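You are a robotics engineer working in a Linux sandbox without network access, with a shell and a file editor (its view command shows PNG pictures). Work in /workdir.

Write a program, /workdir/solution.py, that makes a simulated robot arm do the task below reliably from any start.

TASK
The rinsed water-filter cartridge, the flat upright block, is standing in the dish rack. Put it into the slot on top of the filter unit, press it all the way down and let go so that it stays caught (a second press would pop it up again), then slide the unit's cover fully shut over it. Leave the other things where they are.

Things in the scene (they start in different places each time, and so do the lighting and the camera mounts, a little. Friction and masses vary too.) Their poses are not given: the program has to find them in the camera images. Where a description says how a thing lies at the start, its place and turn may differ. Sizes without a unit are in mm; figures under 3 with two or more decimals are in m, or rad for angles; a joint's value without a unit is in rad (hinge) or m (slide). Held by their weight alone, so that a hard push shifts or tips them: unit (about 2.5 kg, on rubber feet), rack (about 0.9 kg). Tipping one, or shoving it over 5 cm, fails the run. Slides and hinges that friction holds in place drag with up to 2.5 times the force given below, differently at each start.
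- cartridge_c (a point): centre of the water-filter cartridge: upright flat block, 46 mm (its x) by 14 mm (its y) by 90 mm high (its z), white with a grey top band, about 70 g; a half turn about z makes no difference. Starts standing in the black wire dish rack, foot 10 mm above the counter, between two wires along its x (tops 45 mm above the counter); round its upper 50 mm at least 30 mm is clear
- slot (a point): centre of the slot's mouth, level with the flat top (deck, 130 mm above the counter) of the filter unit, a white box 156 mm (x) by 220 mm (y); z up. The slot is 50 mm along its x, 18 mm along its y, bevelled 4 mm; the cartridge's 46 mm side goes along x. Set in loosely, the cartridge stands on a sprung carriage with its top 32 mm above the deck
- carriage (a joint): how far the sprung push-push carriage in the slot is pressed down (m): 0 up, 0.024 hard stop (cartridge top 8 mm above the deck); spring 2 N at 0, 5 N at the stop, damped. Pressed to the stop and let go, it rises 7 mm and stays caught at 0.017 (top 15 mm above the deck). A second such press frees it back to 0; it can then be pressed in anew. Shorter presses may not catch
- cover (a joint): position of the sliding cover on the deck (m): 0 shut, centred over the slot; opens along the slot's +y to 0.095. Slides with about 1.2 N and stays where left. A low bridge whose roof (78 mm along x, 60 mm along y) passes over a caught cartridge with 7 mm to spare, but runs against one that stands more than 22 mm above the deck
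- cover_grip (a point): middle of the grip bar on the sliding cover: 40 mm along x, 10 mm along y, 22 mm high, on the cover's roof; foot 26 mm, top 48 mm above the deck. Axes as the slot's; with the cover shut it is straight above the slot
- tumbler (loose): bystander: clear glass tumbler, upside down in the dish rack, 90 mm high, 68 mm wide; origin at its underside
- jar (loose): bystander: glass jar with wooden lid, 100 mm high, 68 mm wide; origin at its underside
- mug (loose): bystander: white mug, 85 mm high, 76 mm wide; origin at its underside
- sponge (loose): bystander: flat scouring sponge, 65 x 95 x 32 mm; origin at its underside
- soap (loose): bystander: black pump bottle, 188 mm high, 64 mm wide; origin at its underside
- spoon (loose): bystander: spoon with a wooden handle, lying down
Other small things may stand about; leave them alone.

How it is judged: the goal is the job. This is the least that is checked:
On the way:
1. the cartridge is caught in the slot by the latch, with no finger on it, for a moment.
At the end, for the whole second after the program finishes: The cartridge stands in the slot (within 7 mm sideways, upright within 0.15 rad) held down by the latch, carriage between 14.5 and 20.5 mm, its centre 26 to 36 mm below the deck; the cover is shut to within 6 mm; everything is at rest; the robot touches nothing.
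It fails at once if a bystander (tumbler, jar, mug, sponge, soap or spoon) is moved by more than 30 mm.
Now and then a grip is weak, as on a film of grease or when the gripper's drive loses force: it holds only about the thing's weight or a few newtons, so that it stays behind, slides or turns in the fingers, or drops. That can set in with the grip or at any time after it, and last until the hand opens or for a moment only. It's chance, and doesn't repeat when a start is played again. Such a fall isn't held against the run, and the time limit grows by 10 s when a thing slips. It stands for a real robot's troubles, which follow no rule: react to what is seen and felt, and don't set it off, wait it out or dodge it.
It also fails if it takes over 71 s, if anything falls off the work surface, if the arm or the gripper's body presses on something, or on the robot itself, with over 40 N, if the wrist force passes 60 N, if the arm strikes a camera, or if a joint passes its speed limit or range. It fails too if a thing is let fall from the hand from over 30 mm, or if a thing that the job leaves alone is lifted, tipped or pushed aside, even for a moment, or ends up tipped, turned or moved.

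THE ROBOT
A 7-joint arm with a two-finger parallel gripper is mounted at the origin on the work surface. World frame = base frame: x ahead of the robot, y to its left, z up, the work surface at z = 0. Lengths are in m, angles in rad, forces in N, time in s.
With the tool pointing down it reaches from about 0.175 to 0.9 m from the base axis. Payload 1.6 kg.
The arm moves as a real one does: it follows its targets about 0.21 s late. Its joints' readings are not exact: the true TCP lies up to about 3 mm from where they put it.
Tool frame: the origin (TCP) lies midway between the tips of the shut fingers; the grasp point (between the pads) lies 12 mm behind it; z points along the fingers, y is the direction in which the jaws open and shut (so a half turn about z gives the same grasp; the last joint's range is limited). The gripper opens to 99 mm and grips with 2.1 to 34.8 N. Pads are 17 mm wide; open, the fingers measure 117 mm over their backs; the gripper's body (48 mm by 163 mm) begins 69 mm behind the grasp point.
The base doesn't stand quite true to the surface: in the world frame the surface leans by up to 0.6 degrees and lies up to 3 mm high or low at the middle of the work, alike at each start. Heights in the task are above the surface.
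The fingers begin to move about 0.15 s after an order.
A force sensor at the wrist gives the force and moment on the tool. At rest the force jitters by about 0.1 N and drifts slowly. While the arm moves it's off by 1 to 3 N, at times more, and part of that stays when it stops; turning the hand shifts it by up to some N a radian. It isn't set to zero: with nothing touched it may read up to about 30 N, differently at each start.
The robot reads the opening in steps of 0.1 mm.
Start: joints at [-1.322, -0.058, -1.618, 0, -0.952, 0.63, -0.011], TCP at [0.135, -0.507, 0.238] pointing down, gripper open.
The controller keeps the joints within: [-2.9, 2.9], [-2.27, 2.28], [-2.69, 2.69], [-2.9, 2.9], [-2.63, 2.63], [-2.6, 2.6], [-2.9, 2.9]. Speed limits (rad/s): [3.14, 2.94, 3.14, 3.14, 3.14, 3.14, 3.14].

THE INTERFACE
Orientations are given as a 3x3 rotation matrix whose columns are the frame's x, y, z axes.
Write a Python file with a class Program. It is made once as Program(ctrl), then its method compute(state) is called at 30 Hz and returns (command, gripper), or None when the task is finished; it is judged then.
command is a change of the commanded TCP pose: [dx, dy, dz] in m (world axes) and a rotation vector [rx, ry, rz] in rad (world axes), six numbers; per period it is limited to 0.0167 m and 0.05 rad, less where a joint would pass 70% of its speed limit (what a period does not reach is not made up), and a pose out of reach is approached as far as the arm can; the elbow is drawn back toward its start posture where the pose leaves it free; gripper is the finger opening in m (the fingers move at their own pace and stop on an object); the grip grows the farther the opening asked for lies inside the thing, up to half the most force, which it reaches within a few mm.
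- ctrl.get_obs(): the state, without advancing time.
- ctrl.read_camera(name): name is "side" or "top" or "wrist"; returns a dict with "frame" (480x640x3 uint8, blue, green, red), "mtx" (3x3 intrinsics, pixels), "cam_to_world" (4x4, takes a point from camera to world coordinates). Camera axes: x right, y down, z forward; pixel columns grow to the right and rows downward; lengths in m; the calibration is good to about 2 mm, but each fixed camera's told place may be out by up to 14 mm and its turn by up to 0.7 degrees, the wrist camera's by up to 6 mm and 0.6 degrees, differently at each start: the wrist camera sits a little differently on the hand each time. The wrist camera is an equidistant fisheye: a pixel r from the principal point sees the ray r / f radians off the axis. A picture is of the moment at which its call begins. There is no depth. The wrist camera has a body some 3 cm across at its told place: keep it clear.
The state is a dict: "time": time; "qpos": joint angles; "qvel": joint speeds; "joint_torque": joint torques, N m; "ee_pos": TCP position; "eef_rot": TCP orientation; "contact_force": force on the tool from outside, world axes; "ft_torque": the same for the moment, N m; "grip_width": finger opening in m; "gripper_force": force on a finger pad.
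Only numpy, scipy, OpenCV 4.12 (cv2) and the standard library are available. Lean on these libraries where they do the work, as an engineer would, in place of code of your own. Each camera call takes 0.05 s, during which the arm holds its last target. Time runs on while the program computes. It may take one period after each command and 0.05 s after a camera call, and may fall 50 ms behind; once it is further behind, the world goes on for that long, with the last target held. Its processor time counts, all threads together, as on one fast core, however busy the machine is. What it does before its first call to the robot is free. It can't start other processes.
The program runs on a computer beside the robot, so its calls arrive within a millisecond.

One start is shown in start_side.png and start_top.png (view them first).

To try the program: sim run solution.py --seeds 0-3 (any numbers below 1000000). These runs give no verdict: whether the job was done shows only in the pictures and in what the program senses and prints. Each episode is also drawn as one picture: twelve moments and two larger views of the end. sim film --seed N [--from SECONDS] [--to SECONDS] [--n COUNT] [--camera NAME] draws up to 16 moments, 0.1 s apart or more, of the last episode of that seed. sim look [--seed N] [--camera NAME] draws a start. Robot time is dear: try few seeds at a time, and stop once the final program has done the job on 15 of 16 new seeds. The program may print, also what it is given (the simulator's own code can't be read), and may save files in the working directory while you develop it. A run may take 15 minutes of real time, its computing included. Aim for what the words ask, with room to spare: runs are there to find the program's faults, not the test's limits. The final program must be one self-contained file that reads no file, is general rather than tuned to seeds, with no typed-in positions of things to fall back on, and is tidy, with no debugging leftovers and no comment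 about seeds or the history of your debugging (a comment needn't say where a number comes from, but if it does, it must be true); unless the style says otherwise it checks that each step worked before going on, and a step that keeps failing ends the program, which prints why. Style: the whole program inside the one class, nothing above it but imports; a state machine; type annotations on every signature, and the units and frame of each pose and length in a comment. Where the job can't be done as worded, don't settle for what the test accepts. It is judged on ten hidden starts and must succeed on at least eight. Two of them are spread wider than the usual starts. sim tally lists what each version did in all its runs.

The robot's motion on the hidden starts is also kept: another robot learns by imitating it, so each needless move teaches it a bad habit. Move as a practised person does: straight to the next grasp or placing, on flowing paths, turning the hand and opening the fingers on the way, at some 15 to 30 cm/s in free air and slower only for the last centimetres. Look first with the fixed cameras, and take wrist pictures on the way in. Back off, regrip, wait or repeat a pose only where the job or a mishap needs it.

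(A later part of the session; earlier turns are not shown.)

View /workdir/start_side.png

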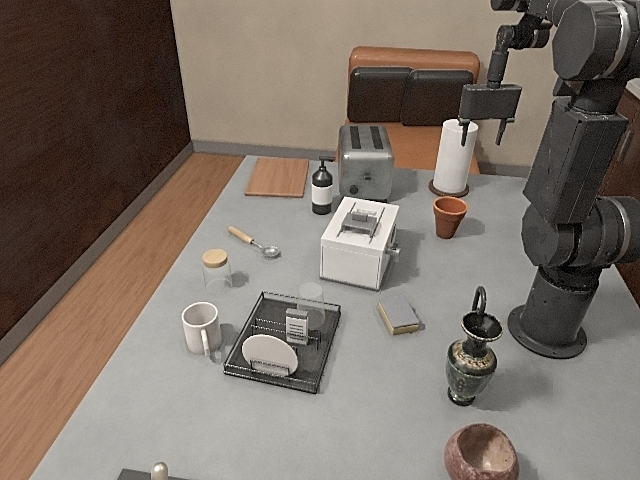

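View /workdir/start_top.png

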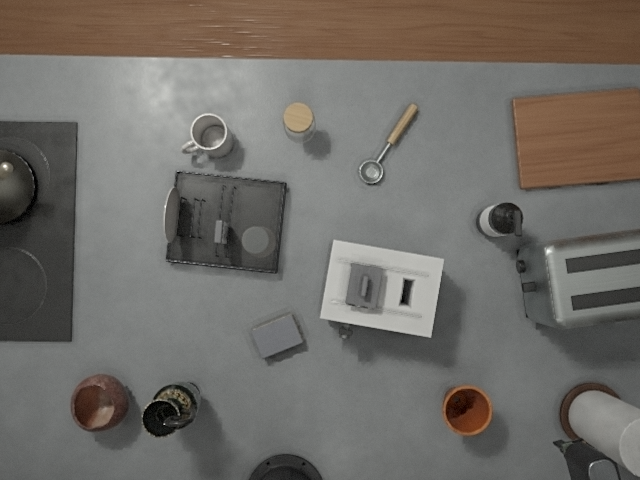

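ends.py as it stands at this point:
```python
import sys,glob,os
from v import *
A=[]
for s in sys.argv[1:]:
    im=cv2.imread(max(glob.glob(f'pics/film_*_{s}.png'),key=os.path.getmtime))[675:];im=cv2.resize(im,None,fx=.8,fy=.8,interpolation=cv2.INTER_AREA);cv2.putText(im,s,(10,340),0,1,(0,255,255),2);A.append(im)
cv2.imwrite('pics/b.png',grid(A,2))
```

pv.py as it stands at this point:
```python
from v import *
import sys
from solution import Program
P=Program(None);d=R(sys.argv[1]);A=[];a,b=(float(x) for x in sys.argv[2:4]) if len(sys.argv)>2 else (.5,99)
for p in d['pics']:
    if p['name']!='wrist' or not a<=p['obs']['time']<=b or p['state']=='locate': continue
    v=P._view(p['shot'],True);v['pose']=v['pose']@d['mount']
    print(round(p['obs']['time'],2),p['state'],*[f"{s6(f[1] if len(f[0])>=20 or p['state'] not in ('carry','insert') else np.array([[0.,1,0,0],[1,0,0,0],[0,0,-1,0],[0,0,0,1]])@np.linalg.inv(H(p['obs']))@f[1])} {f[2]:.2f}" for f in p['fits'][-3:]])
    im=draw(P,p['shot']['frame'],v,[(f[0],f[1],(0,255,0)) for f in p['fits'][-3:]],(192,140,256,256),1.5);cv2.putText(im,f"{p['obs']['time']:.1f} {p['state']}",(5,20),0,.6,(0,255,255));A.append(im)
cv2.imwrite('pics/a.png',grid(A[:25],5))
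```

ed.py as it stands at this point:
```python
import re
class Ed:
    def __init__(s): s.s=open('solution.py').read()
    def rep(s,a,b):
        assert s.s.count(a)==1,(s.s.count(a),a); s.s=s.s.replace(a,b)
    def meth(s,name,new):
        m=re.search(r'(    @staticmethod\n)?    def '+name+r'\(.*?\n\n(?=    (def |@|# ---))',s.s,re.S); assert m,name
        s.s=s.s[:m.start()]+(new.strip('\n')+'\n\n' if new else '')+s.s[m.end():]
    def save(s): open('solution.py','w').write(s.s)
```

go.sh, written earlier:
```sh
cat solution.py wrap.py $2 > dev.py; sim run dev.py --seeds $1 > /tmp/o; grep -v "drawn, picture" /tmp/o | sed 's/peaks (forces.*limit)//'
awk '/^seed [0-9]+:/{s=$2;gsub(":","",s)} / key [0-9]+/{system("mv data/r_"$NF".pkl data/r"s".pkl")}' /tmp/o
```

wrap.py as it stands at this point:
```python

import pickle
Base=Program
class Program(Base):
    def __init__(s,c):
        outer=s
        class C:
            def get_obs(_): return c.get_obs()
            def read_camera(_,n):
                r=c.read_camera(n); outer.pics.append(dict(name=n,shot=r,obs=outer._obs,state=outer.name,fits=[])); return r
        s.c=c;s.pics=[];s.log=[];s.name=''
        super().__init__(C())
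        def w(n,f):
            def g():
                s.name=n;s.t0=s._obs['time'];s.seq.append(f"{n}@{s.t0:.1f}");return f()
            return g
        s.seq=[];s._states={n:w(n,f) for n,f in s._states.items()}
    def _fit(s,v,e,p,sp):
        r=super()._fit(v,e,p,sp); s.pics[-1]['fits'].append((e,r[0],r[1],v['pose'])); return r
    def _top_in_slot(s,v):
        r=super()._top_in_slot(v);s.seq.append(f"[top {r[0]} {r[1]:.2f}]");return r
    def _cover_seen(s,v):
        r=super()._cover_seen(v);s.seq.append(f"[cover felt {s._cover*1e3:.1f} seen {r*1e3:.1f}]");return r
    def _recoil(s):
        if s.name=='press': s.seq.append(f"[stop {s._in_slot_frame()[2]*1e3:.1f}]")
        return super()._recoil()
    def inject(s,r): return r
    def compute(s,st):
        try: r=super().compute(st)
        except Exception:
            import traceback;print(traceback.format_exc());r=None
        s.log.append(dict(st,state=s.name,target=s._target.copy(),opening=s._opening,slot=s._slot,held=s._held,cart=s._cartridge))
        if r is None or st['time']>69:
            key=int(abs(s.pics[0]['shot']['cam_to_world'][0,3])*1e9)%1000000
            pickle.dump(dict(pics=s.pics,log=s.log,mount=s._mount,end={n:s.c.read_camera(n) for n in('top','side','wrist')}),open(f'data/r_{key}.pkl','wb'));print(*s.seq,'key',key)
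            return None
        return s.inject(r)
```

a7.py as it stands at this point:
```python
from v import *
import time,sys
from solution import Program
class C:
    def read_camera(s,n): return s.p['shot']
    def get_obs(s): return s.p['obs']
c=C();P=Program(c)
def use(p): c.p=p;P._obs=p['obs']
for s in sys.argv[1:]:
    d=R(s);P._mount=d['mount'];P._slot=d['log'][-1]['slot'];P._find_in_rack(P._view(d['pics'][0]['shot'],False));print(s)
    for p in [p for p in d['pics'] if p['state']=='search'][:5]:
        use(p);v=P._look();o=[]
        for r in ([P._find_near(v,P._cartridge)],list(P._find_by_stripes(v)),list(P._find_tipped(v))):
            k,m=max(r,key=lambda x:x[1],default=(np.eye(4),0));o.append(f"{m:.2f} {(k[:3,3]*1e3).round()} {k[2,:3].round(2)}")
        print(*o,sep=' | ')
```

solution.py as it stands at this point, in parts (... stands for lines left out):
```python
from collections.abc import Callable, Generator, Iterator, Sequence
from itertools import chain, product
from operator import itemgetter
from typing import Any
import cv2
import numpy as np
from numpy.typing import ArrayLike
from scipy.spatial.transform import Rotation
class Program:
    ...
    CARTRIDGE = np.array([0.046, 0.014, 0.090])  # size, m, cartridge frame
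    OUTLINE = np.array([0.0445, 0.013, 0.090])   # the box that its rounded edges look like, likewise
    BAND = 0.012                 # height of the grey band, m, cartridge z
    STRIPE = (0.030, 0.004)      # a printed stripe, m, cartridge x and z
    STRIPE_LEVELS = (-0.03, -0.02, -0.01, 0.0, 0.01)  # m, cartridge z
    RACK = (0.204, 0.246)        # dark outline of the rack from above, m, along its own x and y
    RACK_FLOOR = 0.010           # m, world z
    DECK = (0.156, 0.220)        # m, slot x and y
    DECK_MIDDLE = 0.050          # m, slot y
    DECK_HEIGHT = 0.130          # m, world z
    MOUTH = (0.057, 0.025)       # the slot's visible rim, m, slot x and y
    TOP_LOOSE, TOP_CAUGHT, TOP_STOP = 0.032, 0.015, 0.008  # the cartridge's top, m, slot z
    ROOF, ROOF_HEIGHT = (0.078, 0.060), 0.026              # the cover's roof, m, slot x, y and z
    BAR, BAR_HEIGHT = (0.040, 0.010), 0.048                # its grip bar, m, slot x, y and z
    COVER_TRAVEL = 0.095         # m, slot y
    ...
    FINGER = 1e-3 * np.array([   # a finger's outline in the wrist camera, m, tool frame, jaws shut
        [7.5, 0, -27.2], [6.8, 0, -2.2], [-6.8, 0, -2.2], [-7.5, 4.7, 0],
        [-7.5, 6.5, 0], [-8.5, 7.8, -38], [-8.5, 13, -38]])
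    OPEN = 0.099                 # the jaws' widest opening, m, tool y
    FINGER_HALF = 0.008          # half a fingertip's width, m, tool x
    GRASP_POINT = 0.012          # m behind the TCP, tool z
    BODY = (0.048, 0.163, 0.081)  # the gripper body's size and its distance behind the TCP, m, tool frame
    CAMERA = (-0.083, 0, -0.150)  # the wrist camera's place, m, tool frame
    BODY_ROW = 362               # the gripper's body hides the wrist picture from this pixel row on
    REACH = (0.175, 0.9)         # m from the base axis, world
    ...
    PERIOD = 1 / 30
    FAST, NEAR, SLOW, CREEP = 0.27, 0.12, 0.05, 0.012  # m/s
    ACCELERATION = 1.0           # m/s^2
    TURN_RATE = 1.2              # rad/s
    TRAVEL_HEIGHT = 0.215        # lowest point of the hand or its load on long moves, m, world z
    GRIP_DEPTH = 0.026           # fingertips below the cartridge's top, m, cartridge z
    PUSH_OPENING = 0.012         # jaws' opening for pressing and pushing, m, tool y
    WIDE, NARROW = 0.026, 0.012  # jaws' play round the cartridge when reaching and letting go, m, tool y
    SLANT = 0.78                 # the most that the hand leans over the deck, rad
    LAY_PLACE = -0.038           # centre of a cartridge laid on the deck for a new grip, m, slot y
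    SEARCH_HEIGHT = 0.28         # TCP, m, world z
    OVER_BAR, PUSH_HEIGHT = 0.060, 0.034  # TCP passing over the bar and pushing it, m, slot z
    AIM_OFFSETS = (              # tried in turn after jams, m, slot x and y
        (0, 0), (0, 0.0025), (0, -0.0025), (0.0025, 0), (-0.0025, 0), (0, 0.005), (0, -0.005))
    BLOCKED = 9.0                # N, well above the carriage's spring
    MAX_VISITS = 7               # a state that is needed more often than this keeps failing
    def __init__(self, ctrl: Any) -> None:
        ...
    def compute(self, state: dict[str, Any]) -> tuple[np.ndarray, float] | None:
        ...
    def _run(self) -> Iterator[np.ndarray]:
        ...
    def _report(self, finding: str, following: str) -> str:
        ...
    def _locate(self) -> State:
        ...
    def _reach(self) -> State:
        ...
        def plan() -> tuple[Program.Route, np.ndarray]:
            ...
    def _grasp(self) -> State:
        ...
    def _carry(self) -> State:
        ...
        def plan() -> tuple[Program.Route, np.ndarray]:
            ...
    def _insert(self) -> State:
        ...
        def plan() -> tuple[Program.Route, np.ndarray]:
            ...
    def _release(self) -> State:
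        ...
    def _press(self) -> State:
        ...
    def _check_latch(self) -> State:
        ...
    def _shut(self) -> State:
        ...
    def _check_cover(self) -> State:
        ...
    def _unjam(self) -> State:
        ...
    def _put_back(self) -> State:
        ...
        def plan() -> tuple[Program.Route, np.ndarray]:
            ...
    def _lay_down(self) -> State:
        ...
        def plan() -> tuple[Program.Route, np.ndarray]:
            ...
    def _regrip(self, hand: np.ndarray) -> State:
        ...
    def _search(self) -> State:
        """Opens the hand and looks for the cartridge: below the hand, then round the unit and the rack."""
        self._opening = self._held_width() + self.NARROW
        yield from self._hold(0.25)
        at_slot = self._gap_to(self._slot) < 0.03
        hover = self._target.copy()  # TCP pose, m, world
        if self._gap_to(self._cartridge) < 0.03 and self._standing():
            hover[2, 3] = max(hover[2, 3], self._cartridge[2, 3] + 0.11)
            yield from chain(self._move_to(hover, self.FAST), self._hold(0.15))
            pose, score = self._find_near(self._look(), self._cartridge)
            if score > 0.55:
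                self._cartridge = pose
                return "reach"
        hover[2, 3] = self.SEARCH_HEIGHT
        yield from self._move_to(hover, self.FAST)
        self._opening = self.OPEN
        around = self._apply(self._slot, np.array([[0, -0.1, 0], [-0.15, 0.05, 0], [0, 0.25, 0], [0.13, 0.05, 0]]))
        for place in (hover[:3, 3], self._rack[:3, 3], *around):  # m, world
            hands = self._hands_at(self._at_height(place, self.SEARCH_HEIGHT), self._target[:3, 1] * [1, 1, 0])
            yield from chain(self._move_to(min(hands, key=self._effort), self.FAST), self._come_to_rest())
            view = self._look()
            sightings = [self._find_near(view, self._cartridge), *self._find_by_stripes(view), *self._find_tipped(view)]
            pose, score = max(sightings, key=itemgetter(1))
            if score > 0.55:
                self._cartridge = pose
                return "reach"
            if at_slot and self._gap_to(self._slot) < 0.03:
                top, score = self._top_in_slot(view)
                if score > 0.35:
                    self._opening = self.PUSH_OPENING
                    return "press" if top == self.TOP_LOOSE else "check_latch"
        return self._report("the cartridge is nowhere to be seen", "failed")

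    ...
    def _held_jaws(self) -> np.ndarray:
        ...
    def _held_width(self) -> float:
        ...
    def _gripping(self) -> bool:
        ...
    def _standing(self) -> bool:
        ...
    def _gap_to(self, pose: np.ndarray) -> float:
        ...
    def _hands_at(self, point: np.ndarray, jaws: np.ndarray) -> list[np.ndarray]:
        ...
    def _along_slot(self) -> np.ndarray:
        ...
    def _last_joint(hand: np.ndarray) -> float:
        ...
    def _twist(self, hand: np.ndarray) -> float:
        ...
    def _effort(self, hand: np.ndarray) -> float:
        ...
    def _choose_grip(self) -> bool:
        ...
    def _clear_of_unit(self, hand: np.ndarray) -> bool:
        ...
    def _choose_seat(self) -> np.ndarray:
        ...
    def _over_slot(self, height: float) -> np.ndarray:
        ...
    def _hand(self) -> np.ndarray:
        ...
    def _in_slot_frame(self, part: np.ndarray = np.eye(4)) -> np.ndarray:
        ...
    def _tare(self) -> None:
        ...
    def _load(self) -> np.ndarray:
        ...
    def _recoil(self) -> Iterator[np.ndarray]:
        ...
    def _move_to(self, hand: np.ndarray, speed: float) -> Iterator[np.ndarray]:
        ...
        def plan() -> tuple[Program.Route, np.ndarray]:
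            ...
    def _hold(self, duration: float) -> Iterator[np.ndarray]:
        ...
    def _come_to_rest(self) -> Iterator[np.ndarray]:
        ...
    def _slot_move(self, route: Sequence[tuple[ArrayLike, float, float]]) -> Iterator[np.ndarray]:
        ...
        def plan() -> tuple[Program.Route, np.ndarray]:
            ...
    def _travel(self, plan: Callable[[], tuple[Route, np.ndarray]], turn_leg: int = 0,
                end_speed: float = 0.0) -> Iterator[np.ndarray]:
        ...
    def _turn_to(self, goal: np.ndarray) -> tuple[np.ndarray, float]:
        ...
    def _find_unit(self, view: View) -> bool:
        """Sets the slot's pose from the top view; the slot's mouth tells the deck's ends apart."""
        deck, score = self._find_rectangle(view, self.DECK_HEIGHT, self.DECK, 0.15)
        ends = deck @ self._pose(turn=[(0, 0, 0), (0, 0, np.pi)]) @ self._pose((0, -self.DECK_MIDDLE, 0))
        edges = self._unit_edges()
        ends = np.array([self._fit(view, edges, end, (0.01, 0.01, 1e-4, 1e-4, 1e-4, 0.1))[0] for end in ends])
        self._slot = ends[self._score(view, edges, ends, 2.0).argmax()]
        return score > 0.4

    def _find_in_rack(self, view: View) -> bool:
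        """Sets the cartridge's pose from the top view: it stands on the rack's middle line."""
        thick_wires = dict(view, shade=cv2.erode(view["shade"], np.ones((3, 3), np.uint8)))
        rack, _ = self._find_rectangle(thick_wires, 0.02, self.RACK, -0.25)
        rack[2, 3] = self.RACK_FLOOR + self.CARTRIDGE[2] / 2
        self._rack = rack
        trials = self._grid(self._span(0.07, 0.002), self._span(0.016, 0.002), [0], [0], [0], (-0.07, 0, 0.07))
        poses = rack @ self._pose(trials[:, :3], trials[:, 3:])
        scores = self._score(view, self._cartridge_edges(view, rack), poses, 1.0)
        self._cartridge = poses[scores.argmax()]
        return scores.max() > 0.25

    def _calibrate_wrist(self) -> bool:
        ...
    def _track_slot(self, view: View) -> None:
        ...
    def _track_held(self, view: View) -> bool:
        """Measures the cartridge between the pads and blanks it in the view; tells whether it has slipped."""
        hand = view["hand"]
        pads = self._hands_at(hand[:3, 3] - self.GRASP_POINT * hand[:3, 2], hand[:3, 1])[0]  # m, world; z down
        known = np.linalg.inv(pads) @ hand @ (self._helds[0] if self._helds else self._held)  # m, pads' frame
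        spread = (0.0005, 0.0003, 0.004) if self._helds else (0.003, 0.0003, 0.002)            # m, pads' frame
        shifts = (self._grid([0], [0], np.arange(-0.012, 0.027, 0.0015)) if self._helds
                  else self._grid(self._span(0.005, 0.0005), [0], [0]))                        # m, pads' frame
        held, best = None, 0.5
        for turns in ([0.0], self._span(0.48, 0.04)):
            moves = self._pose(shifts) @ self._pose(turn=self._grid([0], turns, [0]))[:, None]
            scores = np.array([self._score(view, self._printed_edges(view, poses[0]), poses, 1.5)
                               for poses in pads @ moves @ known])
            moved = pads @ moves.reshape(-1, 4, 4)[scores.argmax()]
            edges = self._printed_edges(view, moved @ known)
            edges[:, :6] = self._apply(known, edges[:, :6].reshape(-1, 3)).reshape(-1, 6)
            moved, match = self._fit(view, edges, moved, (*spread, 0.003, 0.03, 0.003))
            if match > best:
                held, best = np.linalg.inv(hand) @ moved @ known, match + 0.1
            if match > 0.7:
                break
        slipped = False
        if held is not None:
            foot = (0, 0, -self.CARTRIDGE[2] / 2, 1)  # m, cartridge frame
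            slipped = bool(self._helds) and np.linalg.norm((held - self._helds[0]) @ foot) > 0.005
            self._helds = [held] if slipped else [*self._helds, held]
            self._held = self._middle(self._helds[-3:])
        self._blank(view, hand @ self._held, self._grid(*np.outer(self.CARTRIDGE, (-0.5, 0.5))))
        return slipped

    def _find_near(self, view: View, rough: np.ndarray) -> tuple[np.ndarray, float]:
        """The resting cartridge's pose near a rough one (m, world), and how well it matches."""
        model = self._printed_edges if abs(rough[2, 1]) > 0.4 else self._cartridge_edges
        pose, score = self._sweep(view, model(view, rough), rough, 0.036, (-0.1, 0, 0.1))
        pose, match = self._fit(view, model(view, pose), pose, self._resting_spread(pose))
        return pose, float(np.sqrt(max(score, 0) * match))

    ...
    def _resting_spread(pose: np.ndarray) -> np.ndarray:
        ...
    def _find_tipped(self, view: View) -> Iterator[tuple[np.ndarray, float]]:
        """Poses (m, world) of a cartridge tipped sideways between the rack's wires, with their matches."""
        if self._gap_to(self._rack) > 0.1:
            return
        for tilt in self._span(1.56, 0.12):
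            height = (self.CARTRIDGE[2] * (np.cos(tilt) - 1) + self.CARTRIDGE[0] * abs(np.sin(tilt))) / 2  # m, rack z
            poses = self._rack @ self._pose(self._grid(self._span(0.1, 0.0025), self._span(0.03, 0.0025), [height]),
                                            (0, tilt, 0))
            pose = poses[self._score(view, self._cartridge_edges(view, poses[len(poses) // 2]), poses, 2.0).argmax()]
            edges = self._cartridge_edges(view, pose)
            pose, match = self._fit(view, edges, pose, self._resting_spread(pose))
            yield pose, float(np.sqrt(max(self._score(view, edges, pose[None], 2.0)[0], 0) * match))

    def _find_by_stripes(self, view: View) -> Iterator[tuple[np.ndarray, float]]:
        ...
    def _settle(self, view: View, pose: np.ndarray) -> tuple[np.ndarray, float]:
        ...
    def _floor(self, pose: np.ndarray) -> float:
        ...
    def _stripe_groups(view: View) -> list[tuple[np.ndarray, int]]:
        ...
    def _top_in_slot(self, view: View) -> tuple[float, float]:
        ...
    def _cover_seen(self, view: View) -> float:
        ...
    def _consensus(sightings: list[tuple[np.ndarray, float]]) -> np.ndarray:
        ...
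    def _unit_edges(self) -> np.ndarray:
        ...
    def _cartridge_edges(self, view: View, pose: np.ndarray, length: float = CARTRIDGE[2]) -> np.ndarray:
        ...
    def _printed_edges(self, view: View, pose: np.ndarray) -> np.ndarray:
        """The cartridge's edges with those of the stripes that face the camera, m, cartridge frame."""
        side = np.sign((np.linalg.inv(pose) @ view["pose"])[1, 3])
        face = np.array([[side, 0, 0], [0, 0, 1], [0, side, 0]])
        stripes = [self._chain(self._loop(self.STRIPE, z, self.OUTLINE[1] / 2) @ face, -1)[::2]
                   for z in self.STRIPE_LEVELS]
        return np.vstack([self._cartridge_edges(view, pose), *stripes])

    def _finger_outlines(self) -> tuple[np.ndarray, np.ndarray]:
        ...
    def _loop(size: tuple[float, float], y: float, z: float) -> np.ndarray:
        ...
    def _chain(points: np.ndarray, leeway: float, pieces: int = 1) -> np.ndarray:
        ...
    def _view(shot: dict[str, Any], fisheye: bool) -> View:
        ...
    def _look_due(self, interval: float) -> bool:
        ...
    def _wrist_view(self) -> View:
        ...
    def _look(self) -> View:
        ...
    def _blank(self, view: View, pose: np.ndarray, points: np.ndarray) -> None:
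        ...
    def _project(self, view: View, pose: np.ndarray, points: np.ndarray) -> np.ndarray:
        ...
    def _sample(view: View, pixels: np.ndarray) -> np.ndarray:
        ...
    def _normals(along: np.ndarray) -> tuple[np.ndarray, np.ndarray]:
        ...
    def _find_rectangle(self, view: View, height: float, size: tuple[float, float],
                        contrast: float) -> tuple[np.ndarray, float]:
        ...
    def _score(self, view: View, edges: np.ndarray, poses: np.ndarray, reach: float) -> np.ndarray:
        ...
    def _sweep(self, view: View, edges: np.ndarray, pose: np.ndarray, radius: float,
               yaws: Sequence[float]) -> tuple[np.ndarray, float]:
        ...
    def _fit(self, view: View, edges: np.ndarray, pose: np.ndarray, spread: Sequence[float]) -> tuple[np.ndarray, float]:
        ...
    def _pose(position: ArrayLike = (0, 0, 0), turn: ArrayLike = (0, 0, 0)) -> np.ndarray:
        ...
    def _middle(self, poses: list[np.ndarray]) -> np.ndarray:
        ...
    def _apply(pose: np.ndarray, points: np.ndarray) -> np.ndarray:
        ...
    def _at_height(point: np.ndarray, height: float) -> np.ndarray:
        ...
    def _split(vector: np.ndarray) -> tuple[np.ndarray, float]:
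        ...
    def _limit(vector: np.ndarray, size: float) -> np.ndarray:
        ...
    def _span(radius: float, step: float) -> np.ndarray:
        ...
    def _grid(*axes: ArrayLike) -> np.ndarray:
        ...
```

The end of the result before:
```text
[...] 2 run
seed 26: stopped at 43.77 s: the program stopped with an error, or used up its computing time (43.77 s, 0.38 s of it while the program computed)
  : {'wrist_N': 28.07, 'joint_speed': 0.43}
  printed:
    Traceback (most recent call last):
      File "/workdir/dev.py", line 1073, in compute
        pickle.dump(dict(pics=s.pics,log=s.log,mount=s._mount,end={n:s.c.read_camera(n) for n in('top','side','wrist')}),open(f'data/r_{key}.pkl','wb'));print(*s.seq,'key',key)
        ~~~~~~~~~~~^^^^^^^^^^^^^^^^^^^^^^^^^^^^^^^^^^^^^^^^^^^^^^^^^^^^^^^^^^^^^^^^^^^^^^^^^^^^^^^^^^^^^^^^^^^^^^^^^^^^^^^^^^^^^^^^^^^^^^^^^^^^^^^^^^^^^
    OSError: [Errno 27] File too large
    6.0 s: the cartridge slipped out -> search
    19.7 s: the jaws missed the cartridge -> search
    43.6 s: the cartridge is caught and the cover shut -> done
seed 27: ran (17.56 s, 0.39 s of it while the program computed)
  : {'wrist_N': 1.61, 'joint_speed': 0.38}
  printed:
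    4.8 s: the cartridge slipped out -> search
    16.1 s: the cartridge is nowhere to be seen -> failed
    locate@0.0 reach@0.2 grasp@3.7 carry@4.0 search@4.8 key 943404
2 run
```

```bash
cd /workdir; sed -i 's/dict(pics=s.pics,/dict(pics=s.pics[:70],/' wrap.py; python3 ends.py 20 22 26 27; python3 a7.py 20 27; python3 pv.py 22 15.5 25 | cut -c1-200
```

View /workdir/pics/b.png

View /workdir/pics/a.png

```text
20
0.27 [ 499. -157.   55.] [-0.  0.  1.] | 0.00 [0. 0. 0.] [0. 0. 1.] | 0.00 [0. 0. 0.] [0. 0. 1.]
0.32 [ 459. -166.   55.] [-0. -0.  1.] | 0.00 [0. 0. 0.] [0. 0. 1.] | 0.49 [ 428. -173.   60.] [-0.3  -0.    0.95]
0.17 [ 476. -152.   55.] [0. 0. 1.] | 0.00 [0. 0. 0.] [0. 0. 1.] | 0.00 [0. 0. 0.] [0. 0. 1.]
0.00 [ 455. -225.   55.] [0. 0. 1.] | 0.00 [0. 0. 0.] [0. 0. 1.] | 0.00 [0. 0. 0.] [0. 0. 1.]
0.00 [ 455. -225.   55.] [0. 0. 1.] | 0.00 [0. 0. 0.] [0. 0. 1.] | 0.00 [0. 0. 0.] [0. 0. 1.]
27
0.31 [ 630. -280.   55.] [ 0. -0.  1.] | 0.00 [0. 0. 0.] [0. 0. 1.] | 0.50 [ 686. -310.   59.] [0.16 0.02 0.99]
0.28 [ 606. -243.   55.] [0. 0. 1.] | 0.00 [0. 0. 0.] [0. 0. 1.] | 0.49 [ 566. -172.   59.] [-0.31 -0.    0.95]
0.20 [ 615. -287.   55.] [-0. -0.  1.] | 0.00 [0. 0. 0.] [0. 0. 1.] | 0.49 [ 563. -177.   59.] [-0.28 -0.02  0.96]
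0.31 [ 674. -265.   55.] [ 0. -0.  1.] | 0.00 [0. 0. 0.] [0. 0. 1.] | 0.00 [0. 0. 0.] [0. 0. 1.]
0.17 [ 602. -241.   55.] [-0. -0.  1.] | 0.00 [0. 0. 0.] [0. 0. 1.] | 0.00 [0. 0. 0.] [0. 0. 1.]
15.87 lay_down [ 578.6  233.4  233.3 -138.9  111.9    2.5] 0.50 [ 578.6  233.2  241.6 -138.6  111.7    3.2] 0.32 [576.6 241.  134.7   0.1  -0.   13.4] 0.79
18.38 carry [ -0.    2.6   9.5 101.8 101.8 -40.6] 0.03 [ -0.    3.3   8.9  95.7  95.7 -47.4] 0.01 [572.6 261.  135.2   0.   -0.1  13.1] 0.46
18.6 carry [ -0.    5.1  10.4 101.2 101.2 -41.3] 0.12 [ -0.    2.2   9.7  95.6  95.6 -47.5] 0.06 [577.1 241.3 135.1   0.   -0.1  13. ] 0.63
18.82 carry [ -0.    2.9  10.2 101.6 101.6 -40.9] 0.33 [  0.1   3.2   9.2  95.5  95.5 -47.6] 0.37 [576.9 241.1 135.    0.1  -0.2  13.2] 0.71
19.03 carry [ -0.    3.2   9.1 102.  102.  -40.5] 0.31 [ -0.    3.    9.6  95.9  95.9 -47.2] 0.37 [576.4 242.  135.1   0.1  -0.2  13.3] 0.74
19.25 carry [  0.    2.9  10.  104.7 104.7 -37.1] 0.29 [  0.    2.9   9.9  98.7  98.8 -44.1] 0.37 [576.5 241.4 134.8   0.1  -0.2  13.4] 0.84
19.47 carry [ -0.    2.7  10.5 109.2 109.2 -31.3] 0.31 [ -0.1   2.5  10.9 103.4 103.4 -38.8] 0.43 [576.4 241.2 134.6   0.1  -0.3  13.4] 0.87
19.68 carry [  0.1   2.3  11.4 114.2 114.2 -24. ] 0.31 [  0.1   2.3  11.3 108.6 108.7 -32. ] 0.45 [576.3 241.2 134.5   0.2  -0.3  13.3] 0.84
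19.9 carry [  0.1   1.8  11.8 119.4 119.5 -15.4] 0.28 [  0.1   1.9  11.7 114.2 114.2 -24. ] 0.42 [576.1 241.5 134.8   0.1  -0.3  13.2] 0.87
20.12 carry [  0.1   1.   14.6 123.9 123.9  -7.1] 0.38 [  0.    1.8  11.9 119.8 119.8 -14.9] 0.33 [576.  241.6 134.6   0.1  -0.4  13.3] 0.86
20.33 carry [   0.1    1.9   12.5 -124.8 -124.8   -5.3] 0.31 [  0.1   2.   12.3 125.1 125.1  -4.7] 0.37 [576.  241.8 133.9   0.1  -0.4  13.4] 0.83
20.55 carry [   0.2    1.8   13.2 -119.7 -119.8  -14.9] 0.39 [   0.1    2.    12.5 -124.5 -124.5   -5.9] 0.39 [576.  241.6 134.    0.1  -0.4  13.3] 0.84
20.77 carry [   0.1    2.2   11.6 -113.4 -113.5  -25.2] 0.36 [  -0.1    1.8   13.  -119.5 -119.5  -15.3] 0.43 [575.9 241.5 134.1   0.1  -0.4  13.2] 0.86
20.98 carry [   0.     2.1   11.6 -108.2 -108.2  -32.6] 0.36 [  -0.    -1.3   11.6 -116.  -115.9  -21.3] 0.56 [575.7 241.3 134.5   0.1  -0.4  13.4] 0.96
21.2 carry [  -0.1   -1.9   14.6 -105.7 -105.7  -35.9] 0.70 [575.6 241.2 134.6   0.1  -0.4  13.4] 1.00
21.42 carry [  -0.    -1.5   13.9 -106.  -106.   -35.5] 0.54 [  -0.    -1.5   13.9 -106.  -106.   -35.5] 0.54 [575.5 241.2 134.5   0.1  -0.4  13.3] 1.00
23.13 unjam [ 564.9  238.5  261.5   20.9 -178.6   -0. ] 0.54 [ 564.9  238.5  261.5   20.9 -178.6   -0. ] 0.54 [575.5 241.3 134.3   0.1  -0.4  13.3] 1.00
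```

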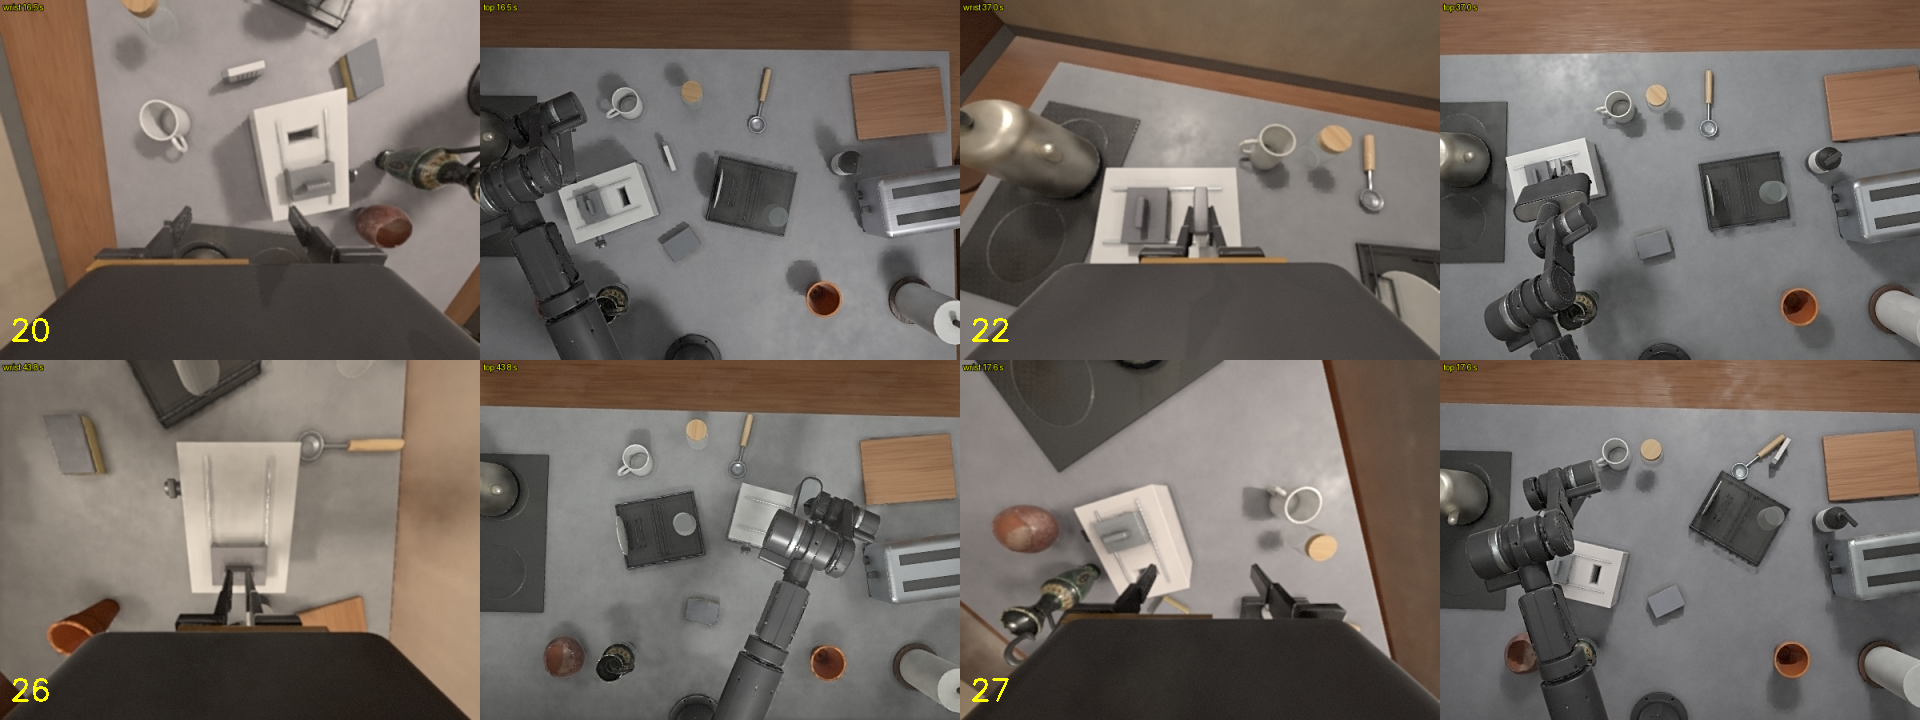

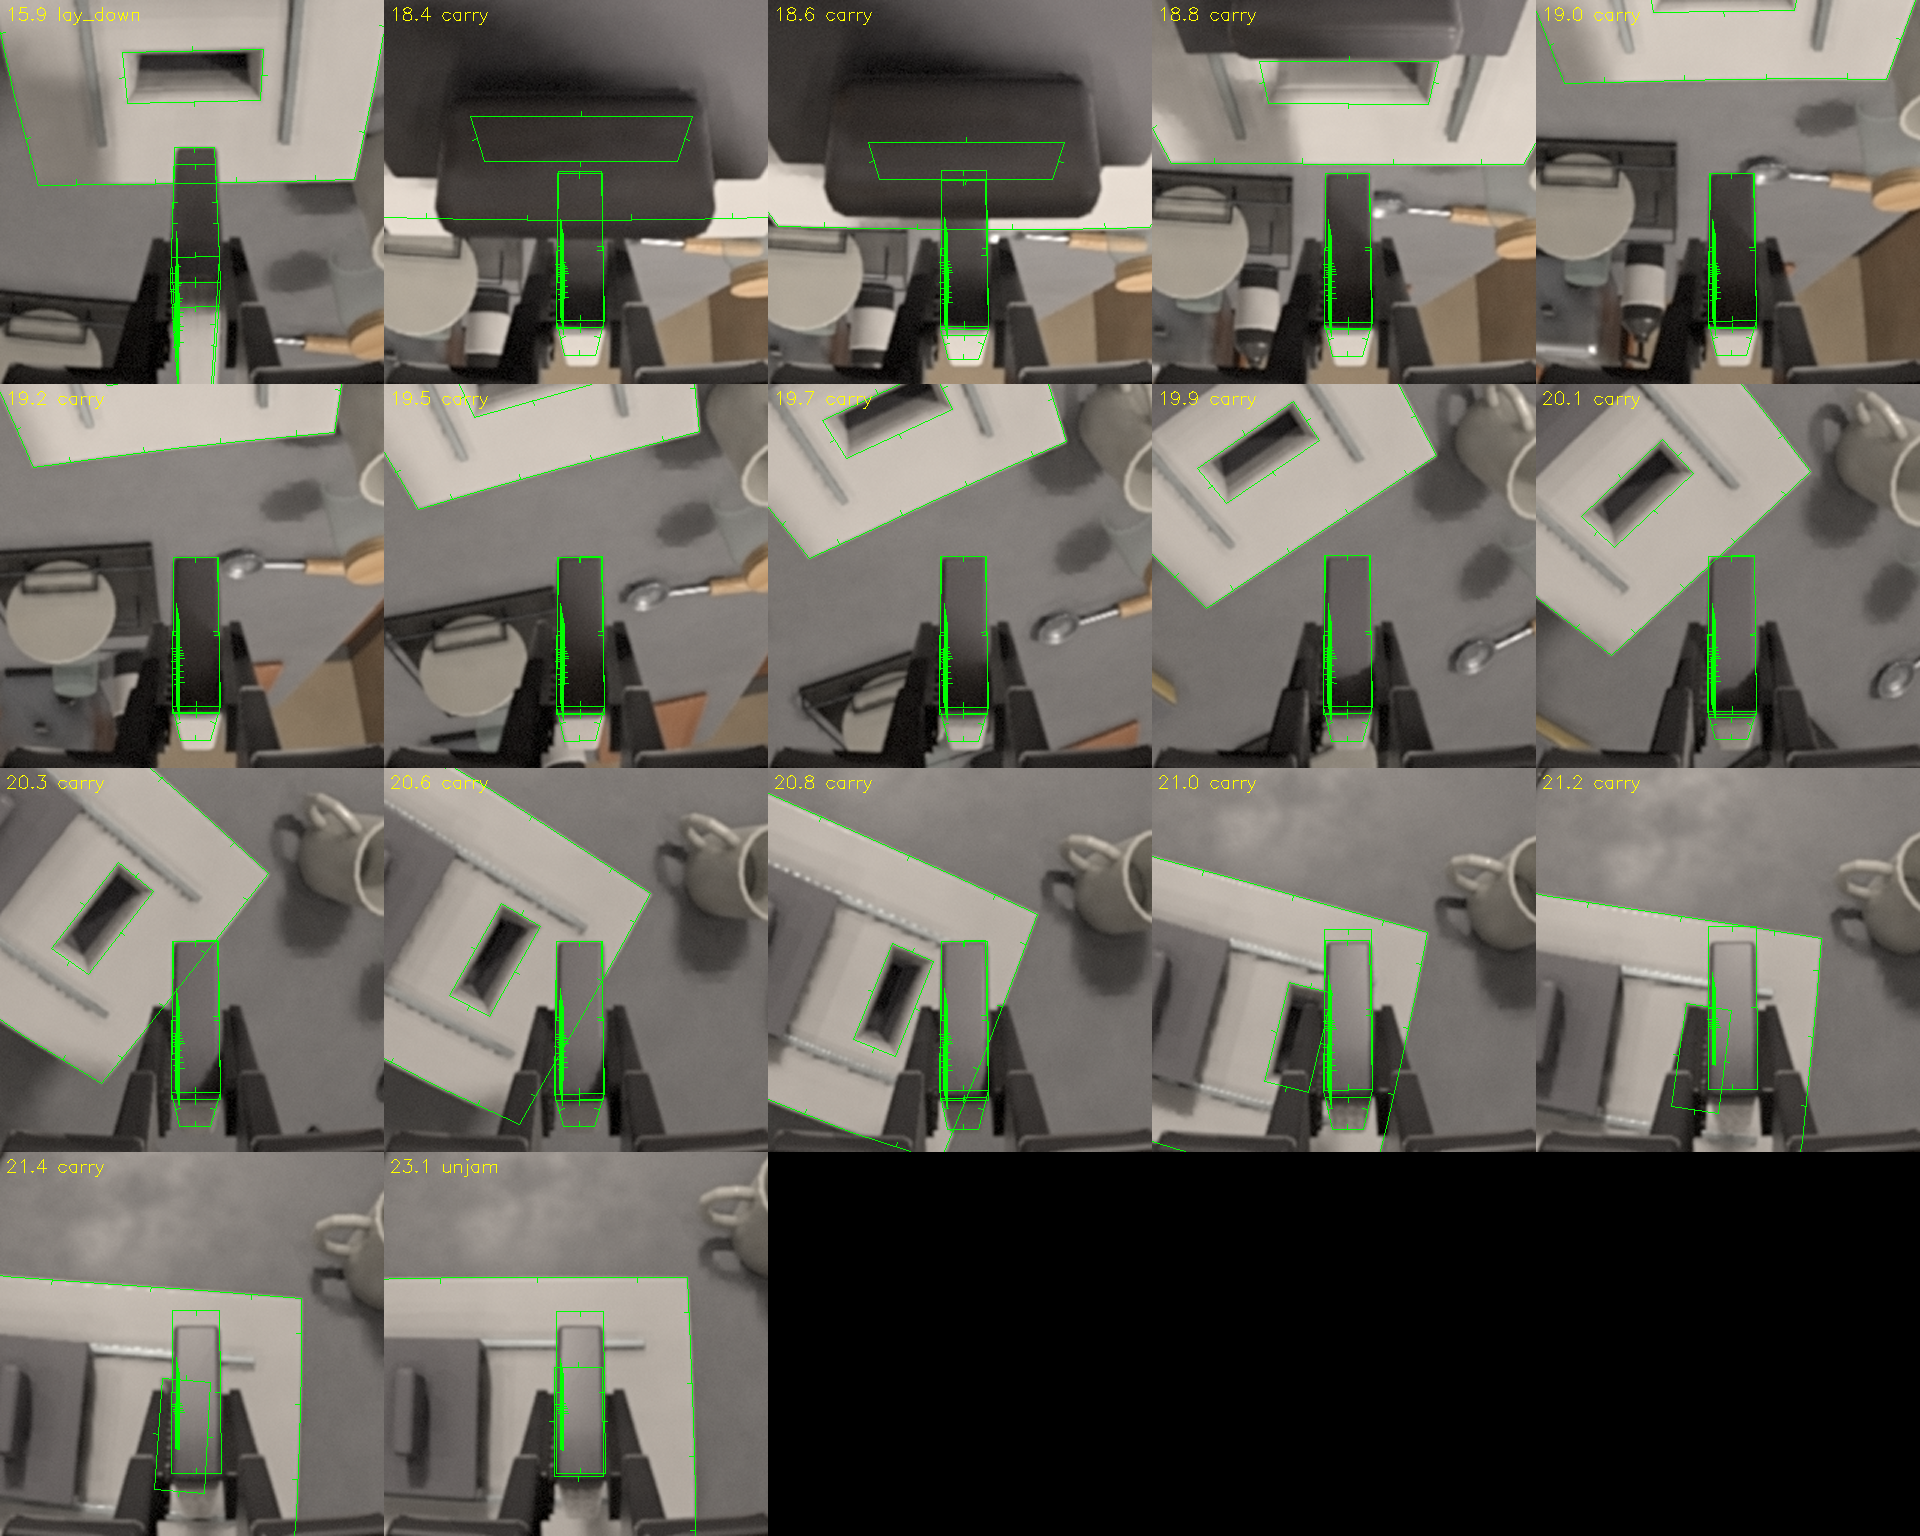

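```bash
cd /workdir; cp data/r20.pkl data/rd20.pkl; cp data/r27.pkl data/rd27.pkl; cat > e6.py <<'E'
from ed import Ed
e=Ed()
e.meth('_find_rectangle','''
    def _rectangles(self, view: View, middle: ArrayLike, cell: float, size: tuple[float, float],
                    contrast: float) -> list[tuple[np.ndarray, float]]:
        """For each yaw the pose (m, world) and score of the likeliest level rectangle, best first.

        The plane round middle (m, world) is searched in steps of cell (m). The rectangle has the
        given size (m, its own x and y) and stands out by contrast in log brightness (negative: dark).
        """
        n = 135  # half the width of the plan view, cells
        cells = self._grid(np.arange(-n, n + 1), np.arange(-n, n + 1), [0])[:, [1, 0, 2]] * cell
        pixels = self._project(view, self._pose(middle), cells).reshape(2 * n + 1, 2 * n + 1, 2)
        plan = cv2.remap(view["shade"], pixels, None, cv2.INTER_LINEAR, borderMode=cv2.BORDER_REPLICATE)
        plan = cv2.GaussianBlur(np.nan_to_num(plan, nan=np.nanmax(view["shade"])), (0, 0), 0.6)
        a, b = (round(side / 2 / cell) for side in size)
        found = []
        for yaw in np.arange(-90.0, 90.0, 3.0):  # degrees
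            turned = cv2.warpAffine(plan, cv2.getRotationMatrix2D((n, n), yaw, 1), plan.shape,
                                    borderMode=cv2.BORDER_REPLICATE)
            across = cv2.blur(np.clip(cv2.Sobel(turned, -1, 1, 0, ksize=1) / contrast, -1, 1), (1, 2 * b + 1))
            along = cv2.blur(np.clip(cv2.Sobel(turned, -1, 0, 1, ksize=1) / contrast, -1, 1), (2 * a + 1, 1))
            sides = np.array([across[b:-b, :-2 * a], -across[b:-b, 2 * a:], along[:-2 * b, a:-a], -along[2 * b:, a:-a]])
            _, score, _, (i, j) = cv2.minMaxLoc((sides.mean(0) + sides.min(0)) / 2)
            shift = self._pose(((i + a - n) * cell, (j + b - n) * cell, 0))  # m, the turned plan's axes
            found.append((self._pose(middle, (0, 0, np.radians(yaw))) @ shift, score))
        return sorted(found, key=itemgetter(1), reverse=True)
''')
e.rep("self._find_rectangle(view, self.DECK_HEIGHT, self.DECK, 0.15)","self._rectangles(view, (np.mean(self.REACH), 0, self.DECK_HEIGHT), 0.004, self.DECK, 0.15)[0]")
e.rep("self._find_rectangle(thick_wires, 0.02, self.RACK, -0.25)","self._rectangles(thick_wires, (np.mean(self.REACH), 0, 0.02), 0.004, self.RACK, -0.25)[0]")
e.rep('''            edges = self._cartridge_edges(view, pose)
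            pose, match = self._fit(view, edges, pose, self._resting_spread(pose))
            yield pose, float(np.sqrt(max(self._score(view, edges, pose[None], 2.0)[0], 0) * match))
''','''            yield self._find_near(view, pose, 0.002)

    def _find_on_edge(self, view: View) -> Iterator[tuple[np.ndarray, float]]:
        """Poses (m, world) of a cartridge on its narrow side on the counter, with their matches."""
        width, depth, length = self.CARTRIDGE
        side = self._at_height(view["hand"][:3, 3], self._slot[2, 3] - self.DECK_HEIGHT + width)  # m, world
        lying = self._pose(turn=(0, np.pi / 2, 0)) @ self._pose((width / 2, 0, self.BAND / 2))  # m, the white side's frame
        for white, _ in self._rectangles(view, side, 0.002, (depth, length - self.BAND), 0.3)[:12]:
            for end in (-np.pi / 2, np.pi / 2):
                yield self._find_near(view, white @ self._pose(turn=(0, 0, end)) @ lying, 0.006)
''')
e.rep('''rough: np.ndarray) -> tuple[np.ndarray, float]:
        """The resting cartridge's pose near a rough one (m, world), and how well it matches."""''','''rough: np.ndarray, radius: float = 0.036) -> tuple[np.ndarray, float]:
        """The resting cartridge's pose within radius of a rough one (all m, world), and how well it matches."""''')
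e.rep("rough, 0.036, (-0.1, 0, 0.1))","rough, radius, (-0.1, 0, 0.1))")
e.rep('''*self._find_by_stripes(view), *self._find_tipped(view)]''','''*self._find_by_stripes(view),
                         *self._find_tipped(view), *self._find_on_edge(view)]''')
e.rep('''        hand = view["hand"]
        pads =''','''        hand = view["hand"]
        if not self._held_jaws()[0]:  # no other grip shows the camera enough of it
            return False
        pads =''')
e.rep('''        side = np.sign((np.linalg.inv(pose) @ view["pose"])[1, 3])
''','''        facing = self._split((np.linalg.inv(pose) @ view["pose"])[:3, 3])[0][1]
        if abs(facing) < 0.25:
            return self._cartridge_edges(view, pose)
        side = np.sign(facing)
''')
e.save()
E
python3 e6.py; sed -i 's/list(P._find_tipped(v)))/list(P._find_tipped(v)),list(P._find_on_edge(v)))/; s/{k\[2,:3\].round(2)}//' a7.py; python3 a7.py d20 d27 d21 d24 d22; for s in 20 22 27; do sh go.sh $s drop.py; done
```

```text
d20
0.27 [ 499. -157.   55.]  | 0.00 [0. 0. 0.]  | 0.00 [0. 0. 0.]  | 0.66 [507. -81.  23.] 
0.32 [ 459. -166.   55.]  | 0.00 [0. 0. 0.]  | 0.50 [ 427. -175.   61.]  | 0.29 [636. -35.  23.] 
0.17 [ 476. -152.   55.]  | 0.00 [0. 0. 0.]  | 0.00 [0. 0. 0.]  | 0.61 [615.  70.  23.] 
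0.00 [ 455. -225.   55.]  | 0.00 [0. 0. 0.]  | 0.00 [0. 0. 0.]  | 0.53 [162. 269.  22.] 
0.00 [ 455. -225.   55.]  | 0.00 [0. 0. 0.]  | 0.00 [0. 0. 0.]  | 0.44 [172. 179.  24.] 
d27
0.31 [ 630. -280.   55.]  | 0.00 [0. 0. 0.]  | 0.49 [ 686. -310.   59.]  | 0.45 [ 732. -277.   24.] 
0.28 [ 606. -243.   55.]  | 0.00 [0. 0. 0.]  | 0.49 [ 566. -172.   59.]  | 0.58 [ 809. -350.   22.] 
0.20 [ 615. -287.   55.]  | 0.00 [0. 0. 0.]  | 0.47 [ 563. -177.   59.]  | 0.37 [ 767. -299.   24.] 
0.31 [ 674. -265.   55.]  | 0.00 [0. 0. 0.]  | 0.00 [0. 0. 0.]  | 0.56 [181. 279.  23.] 
0.17 [ 602. -241.   55.]  | 0.00 [0. 0. 0.]  | 0.00 [0. 0. 0.]  | 0.60 [210. 214.  23.] 
d21
0.00 [584.  81.  55.]  | 0.73 [ 543. -281.  141.]  | 0.00 [0. 0. 0.]  | 0.38 [ 724. -161.   25.] 
d24
0.28 [ 486. -192.   55.]  | 0.71 [315. -48.   9.]  | 0.00 [0. 0. 0.]  | 0.51 [322. -72.  24.] 
d22
0.37 [ 558. -228.   55.]  | 0.00 [0. 0. 0.]  | 0.63 [ 586. -230.   51.]  | 0.61 [ 580. -225.   23.] 
0.44 [ 558. -227.   55.]  | 0.00 [0. 0. 0.]  | 0.67 [ 585. -230.   41.]  | 0.64 [ 581. -228.   23.] 
0.38 [ 560. -229.   56.]  | 0.00 [0. 0. 0.]  | 0.70 [ 585. -231.   42.]  | 0.60 [ 581. -226.   23.] 
0.00 [ 487. -277.   55.]  | 0.00 [0. 0. 0.]  | 0.00 [0. 0. 0.]  | 0.39 [775. 155.  23.] 
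0.00 [ 487. -277.   55.]  | 0.00 [0. 0. 0.]  | 0.00 [0. 0. 0.]  | 0.51 [175. 219.  23.] 
seed 20: stopped at 65.86 s: the program stopped with an error, or used up its computing time (65.86 s, 0.74 s of it while the program computed)
  : {'wrist_N': 21.65, 'joint_speed': 0.35}
  printed:
    Traceback (most recent call last):
      File "/workdir/dev.py", line 1084, in compute
        pickle.dump(dict(pics=s.pics[:70],log=s.log,mount=s._mount,end={n:s.c.read_camera(n) for n in('top','side','wrist')}),open(f'data/r_{key}.pkl','wb'));print(*s.seq,'key',key)
        ~~~~~~~~~~~^^^^^^^^^^^^^^^^^^^^^^^^^^^^^^^^^^^^^^^^^^^^^^^^^^^^^^^^^^^^^^^^^^^^^^^^^^^^^^^^^^^^^^^^^^^^^^^^^^^^^^^^^^^^^^^^^^^^^^^^^^^^^^^^^^^^^^^^^^
    OSError: [Errno 27] File too large
    5.5 s: the cartridge slipped out -> search
    23.2 s: the cartridge sticks -> unjam
    25.6 s: the cartridge sticks -> unjam
    28.1 s: the cartridge sticks -> unjam
    32.6 s: the carriage's stop was not felt -> search
    46.0 s: the cartridge sticks -> unjam
    48.3 s: the cartridge sticks -> unjam
    52.9 s: the carriage's stop was not felt -> search
    65.7 s: step 'insert' keeps failing -> failed
1 run
seed 22: ran (38.19 s, 0.34 s of it while the program computed)
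  : {'wrist_N': 11.05, 'joint_speed': 0.38}
  printed:
    4.7 s: the cartridge slipped out -> search
    22.4 s: the cartridge sticks -> unjam
    24.6 s: the cartridge sticks -> unjam
    26.7 s: the cartridge sticks -> unjam
    28.9 s: the cartridge sticks -> unjam
    31.2 s: the cartridge sticks -> unjam
    33.3 s: the cartridge sticks -> unjam
    35.4 s: the cartridge sticks -> unjam
    36.7 s: step 'insert' keeps failing -> failed
    locate@0.0 reach@0.2 grasp@3.4 carry@3.8 search@4.7 reach@5.9 grasp@11.8 lay_down@12.2 grasp@18.1 carry@18.4 insert@21.6 unjam@22.4 insert@23.7 unjam@24.6 insert@26.0 unjam@26.7 insert@28.1 unjam@28.9 insert@30.3 unjam@31.2 insert@32.6 unjam@33.3 insert@34.7 unjam@35.4 key 110695
1 run
seed 27: ran (37.83 s, 0.33 s of it while the program computed)
  : {'wrist_N': 14.76, 'joint_speed': 0.38}
  printed:
    4.8 s: the cartridge slipped out -> search
    22.4 s: the cartridge sticks -> unjam
    24.5 s: the cartridge sticks -> unjam
    26.6 s: the cartridge sticks -> unjam
    28.8 s: the cartridge sticks -> unjam
    30.9 s: the cartridge sticks -> unjam
    33.0 s: the cartridge sticks -> unjam
    35.0 s: the cartridge sticks -> unjam
    36.4 s: step 'insert' keeps failing -> failed
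    locate@0.0 reach@0.2 grasp@3.7 carry@4.1 search@4.8 reach@6.2 grasp@11.9 lay_down@12.3 grasp@18.2 carry@18.6 insert@21.7 unjam@22.4 insert@23.8 unjam@24.5 insert@25.9 unjam@26.6 insert@28.0 unjam@28.8 insert@30.1 unjam@30.9 insert@32.3 unjam@33.0 insert@34.3 unjam@35.0 key 943404
1 run
```

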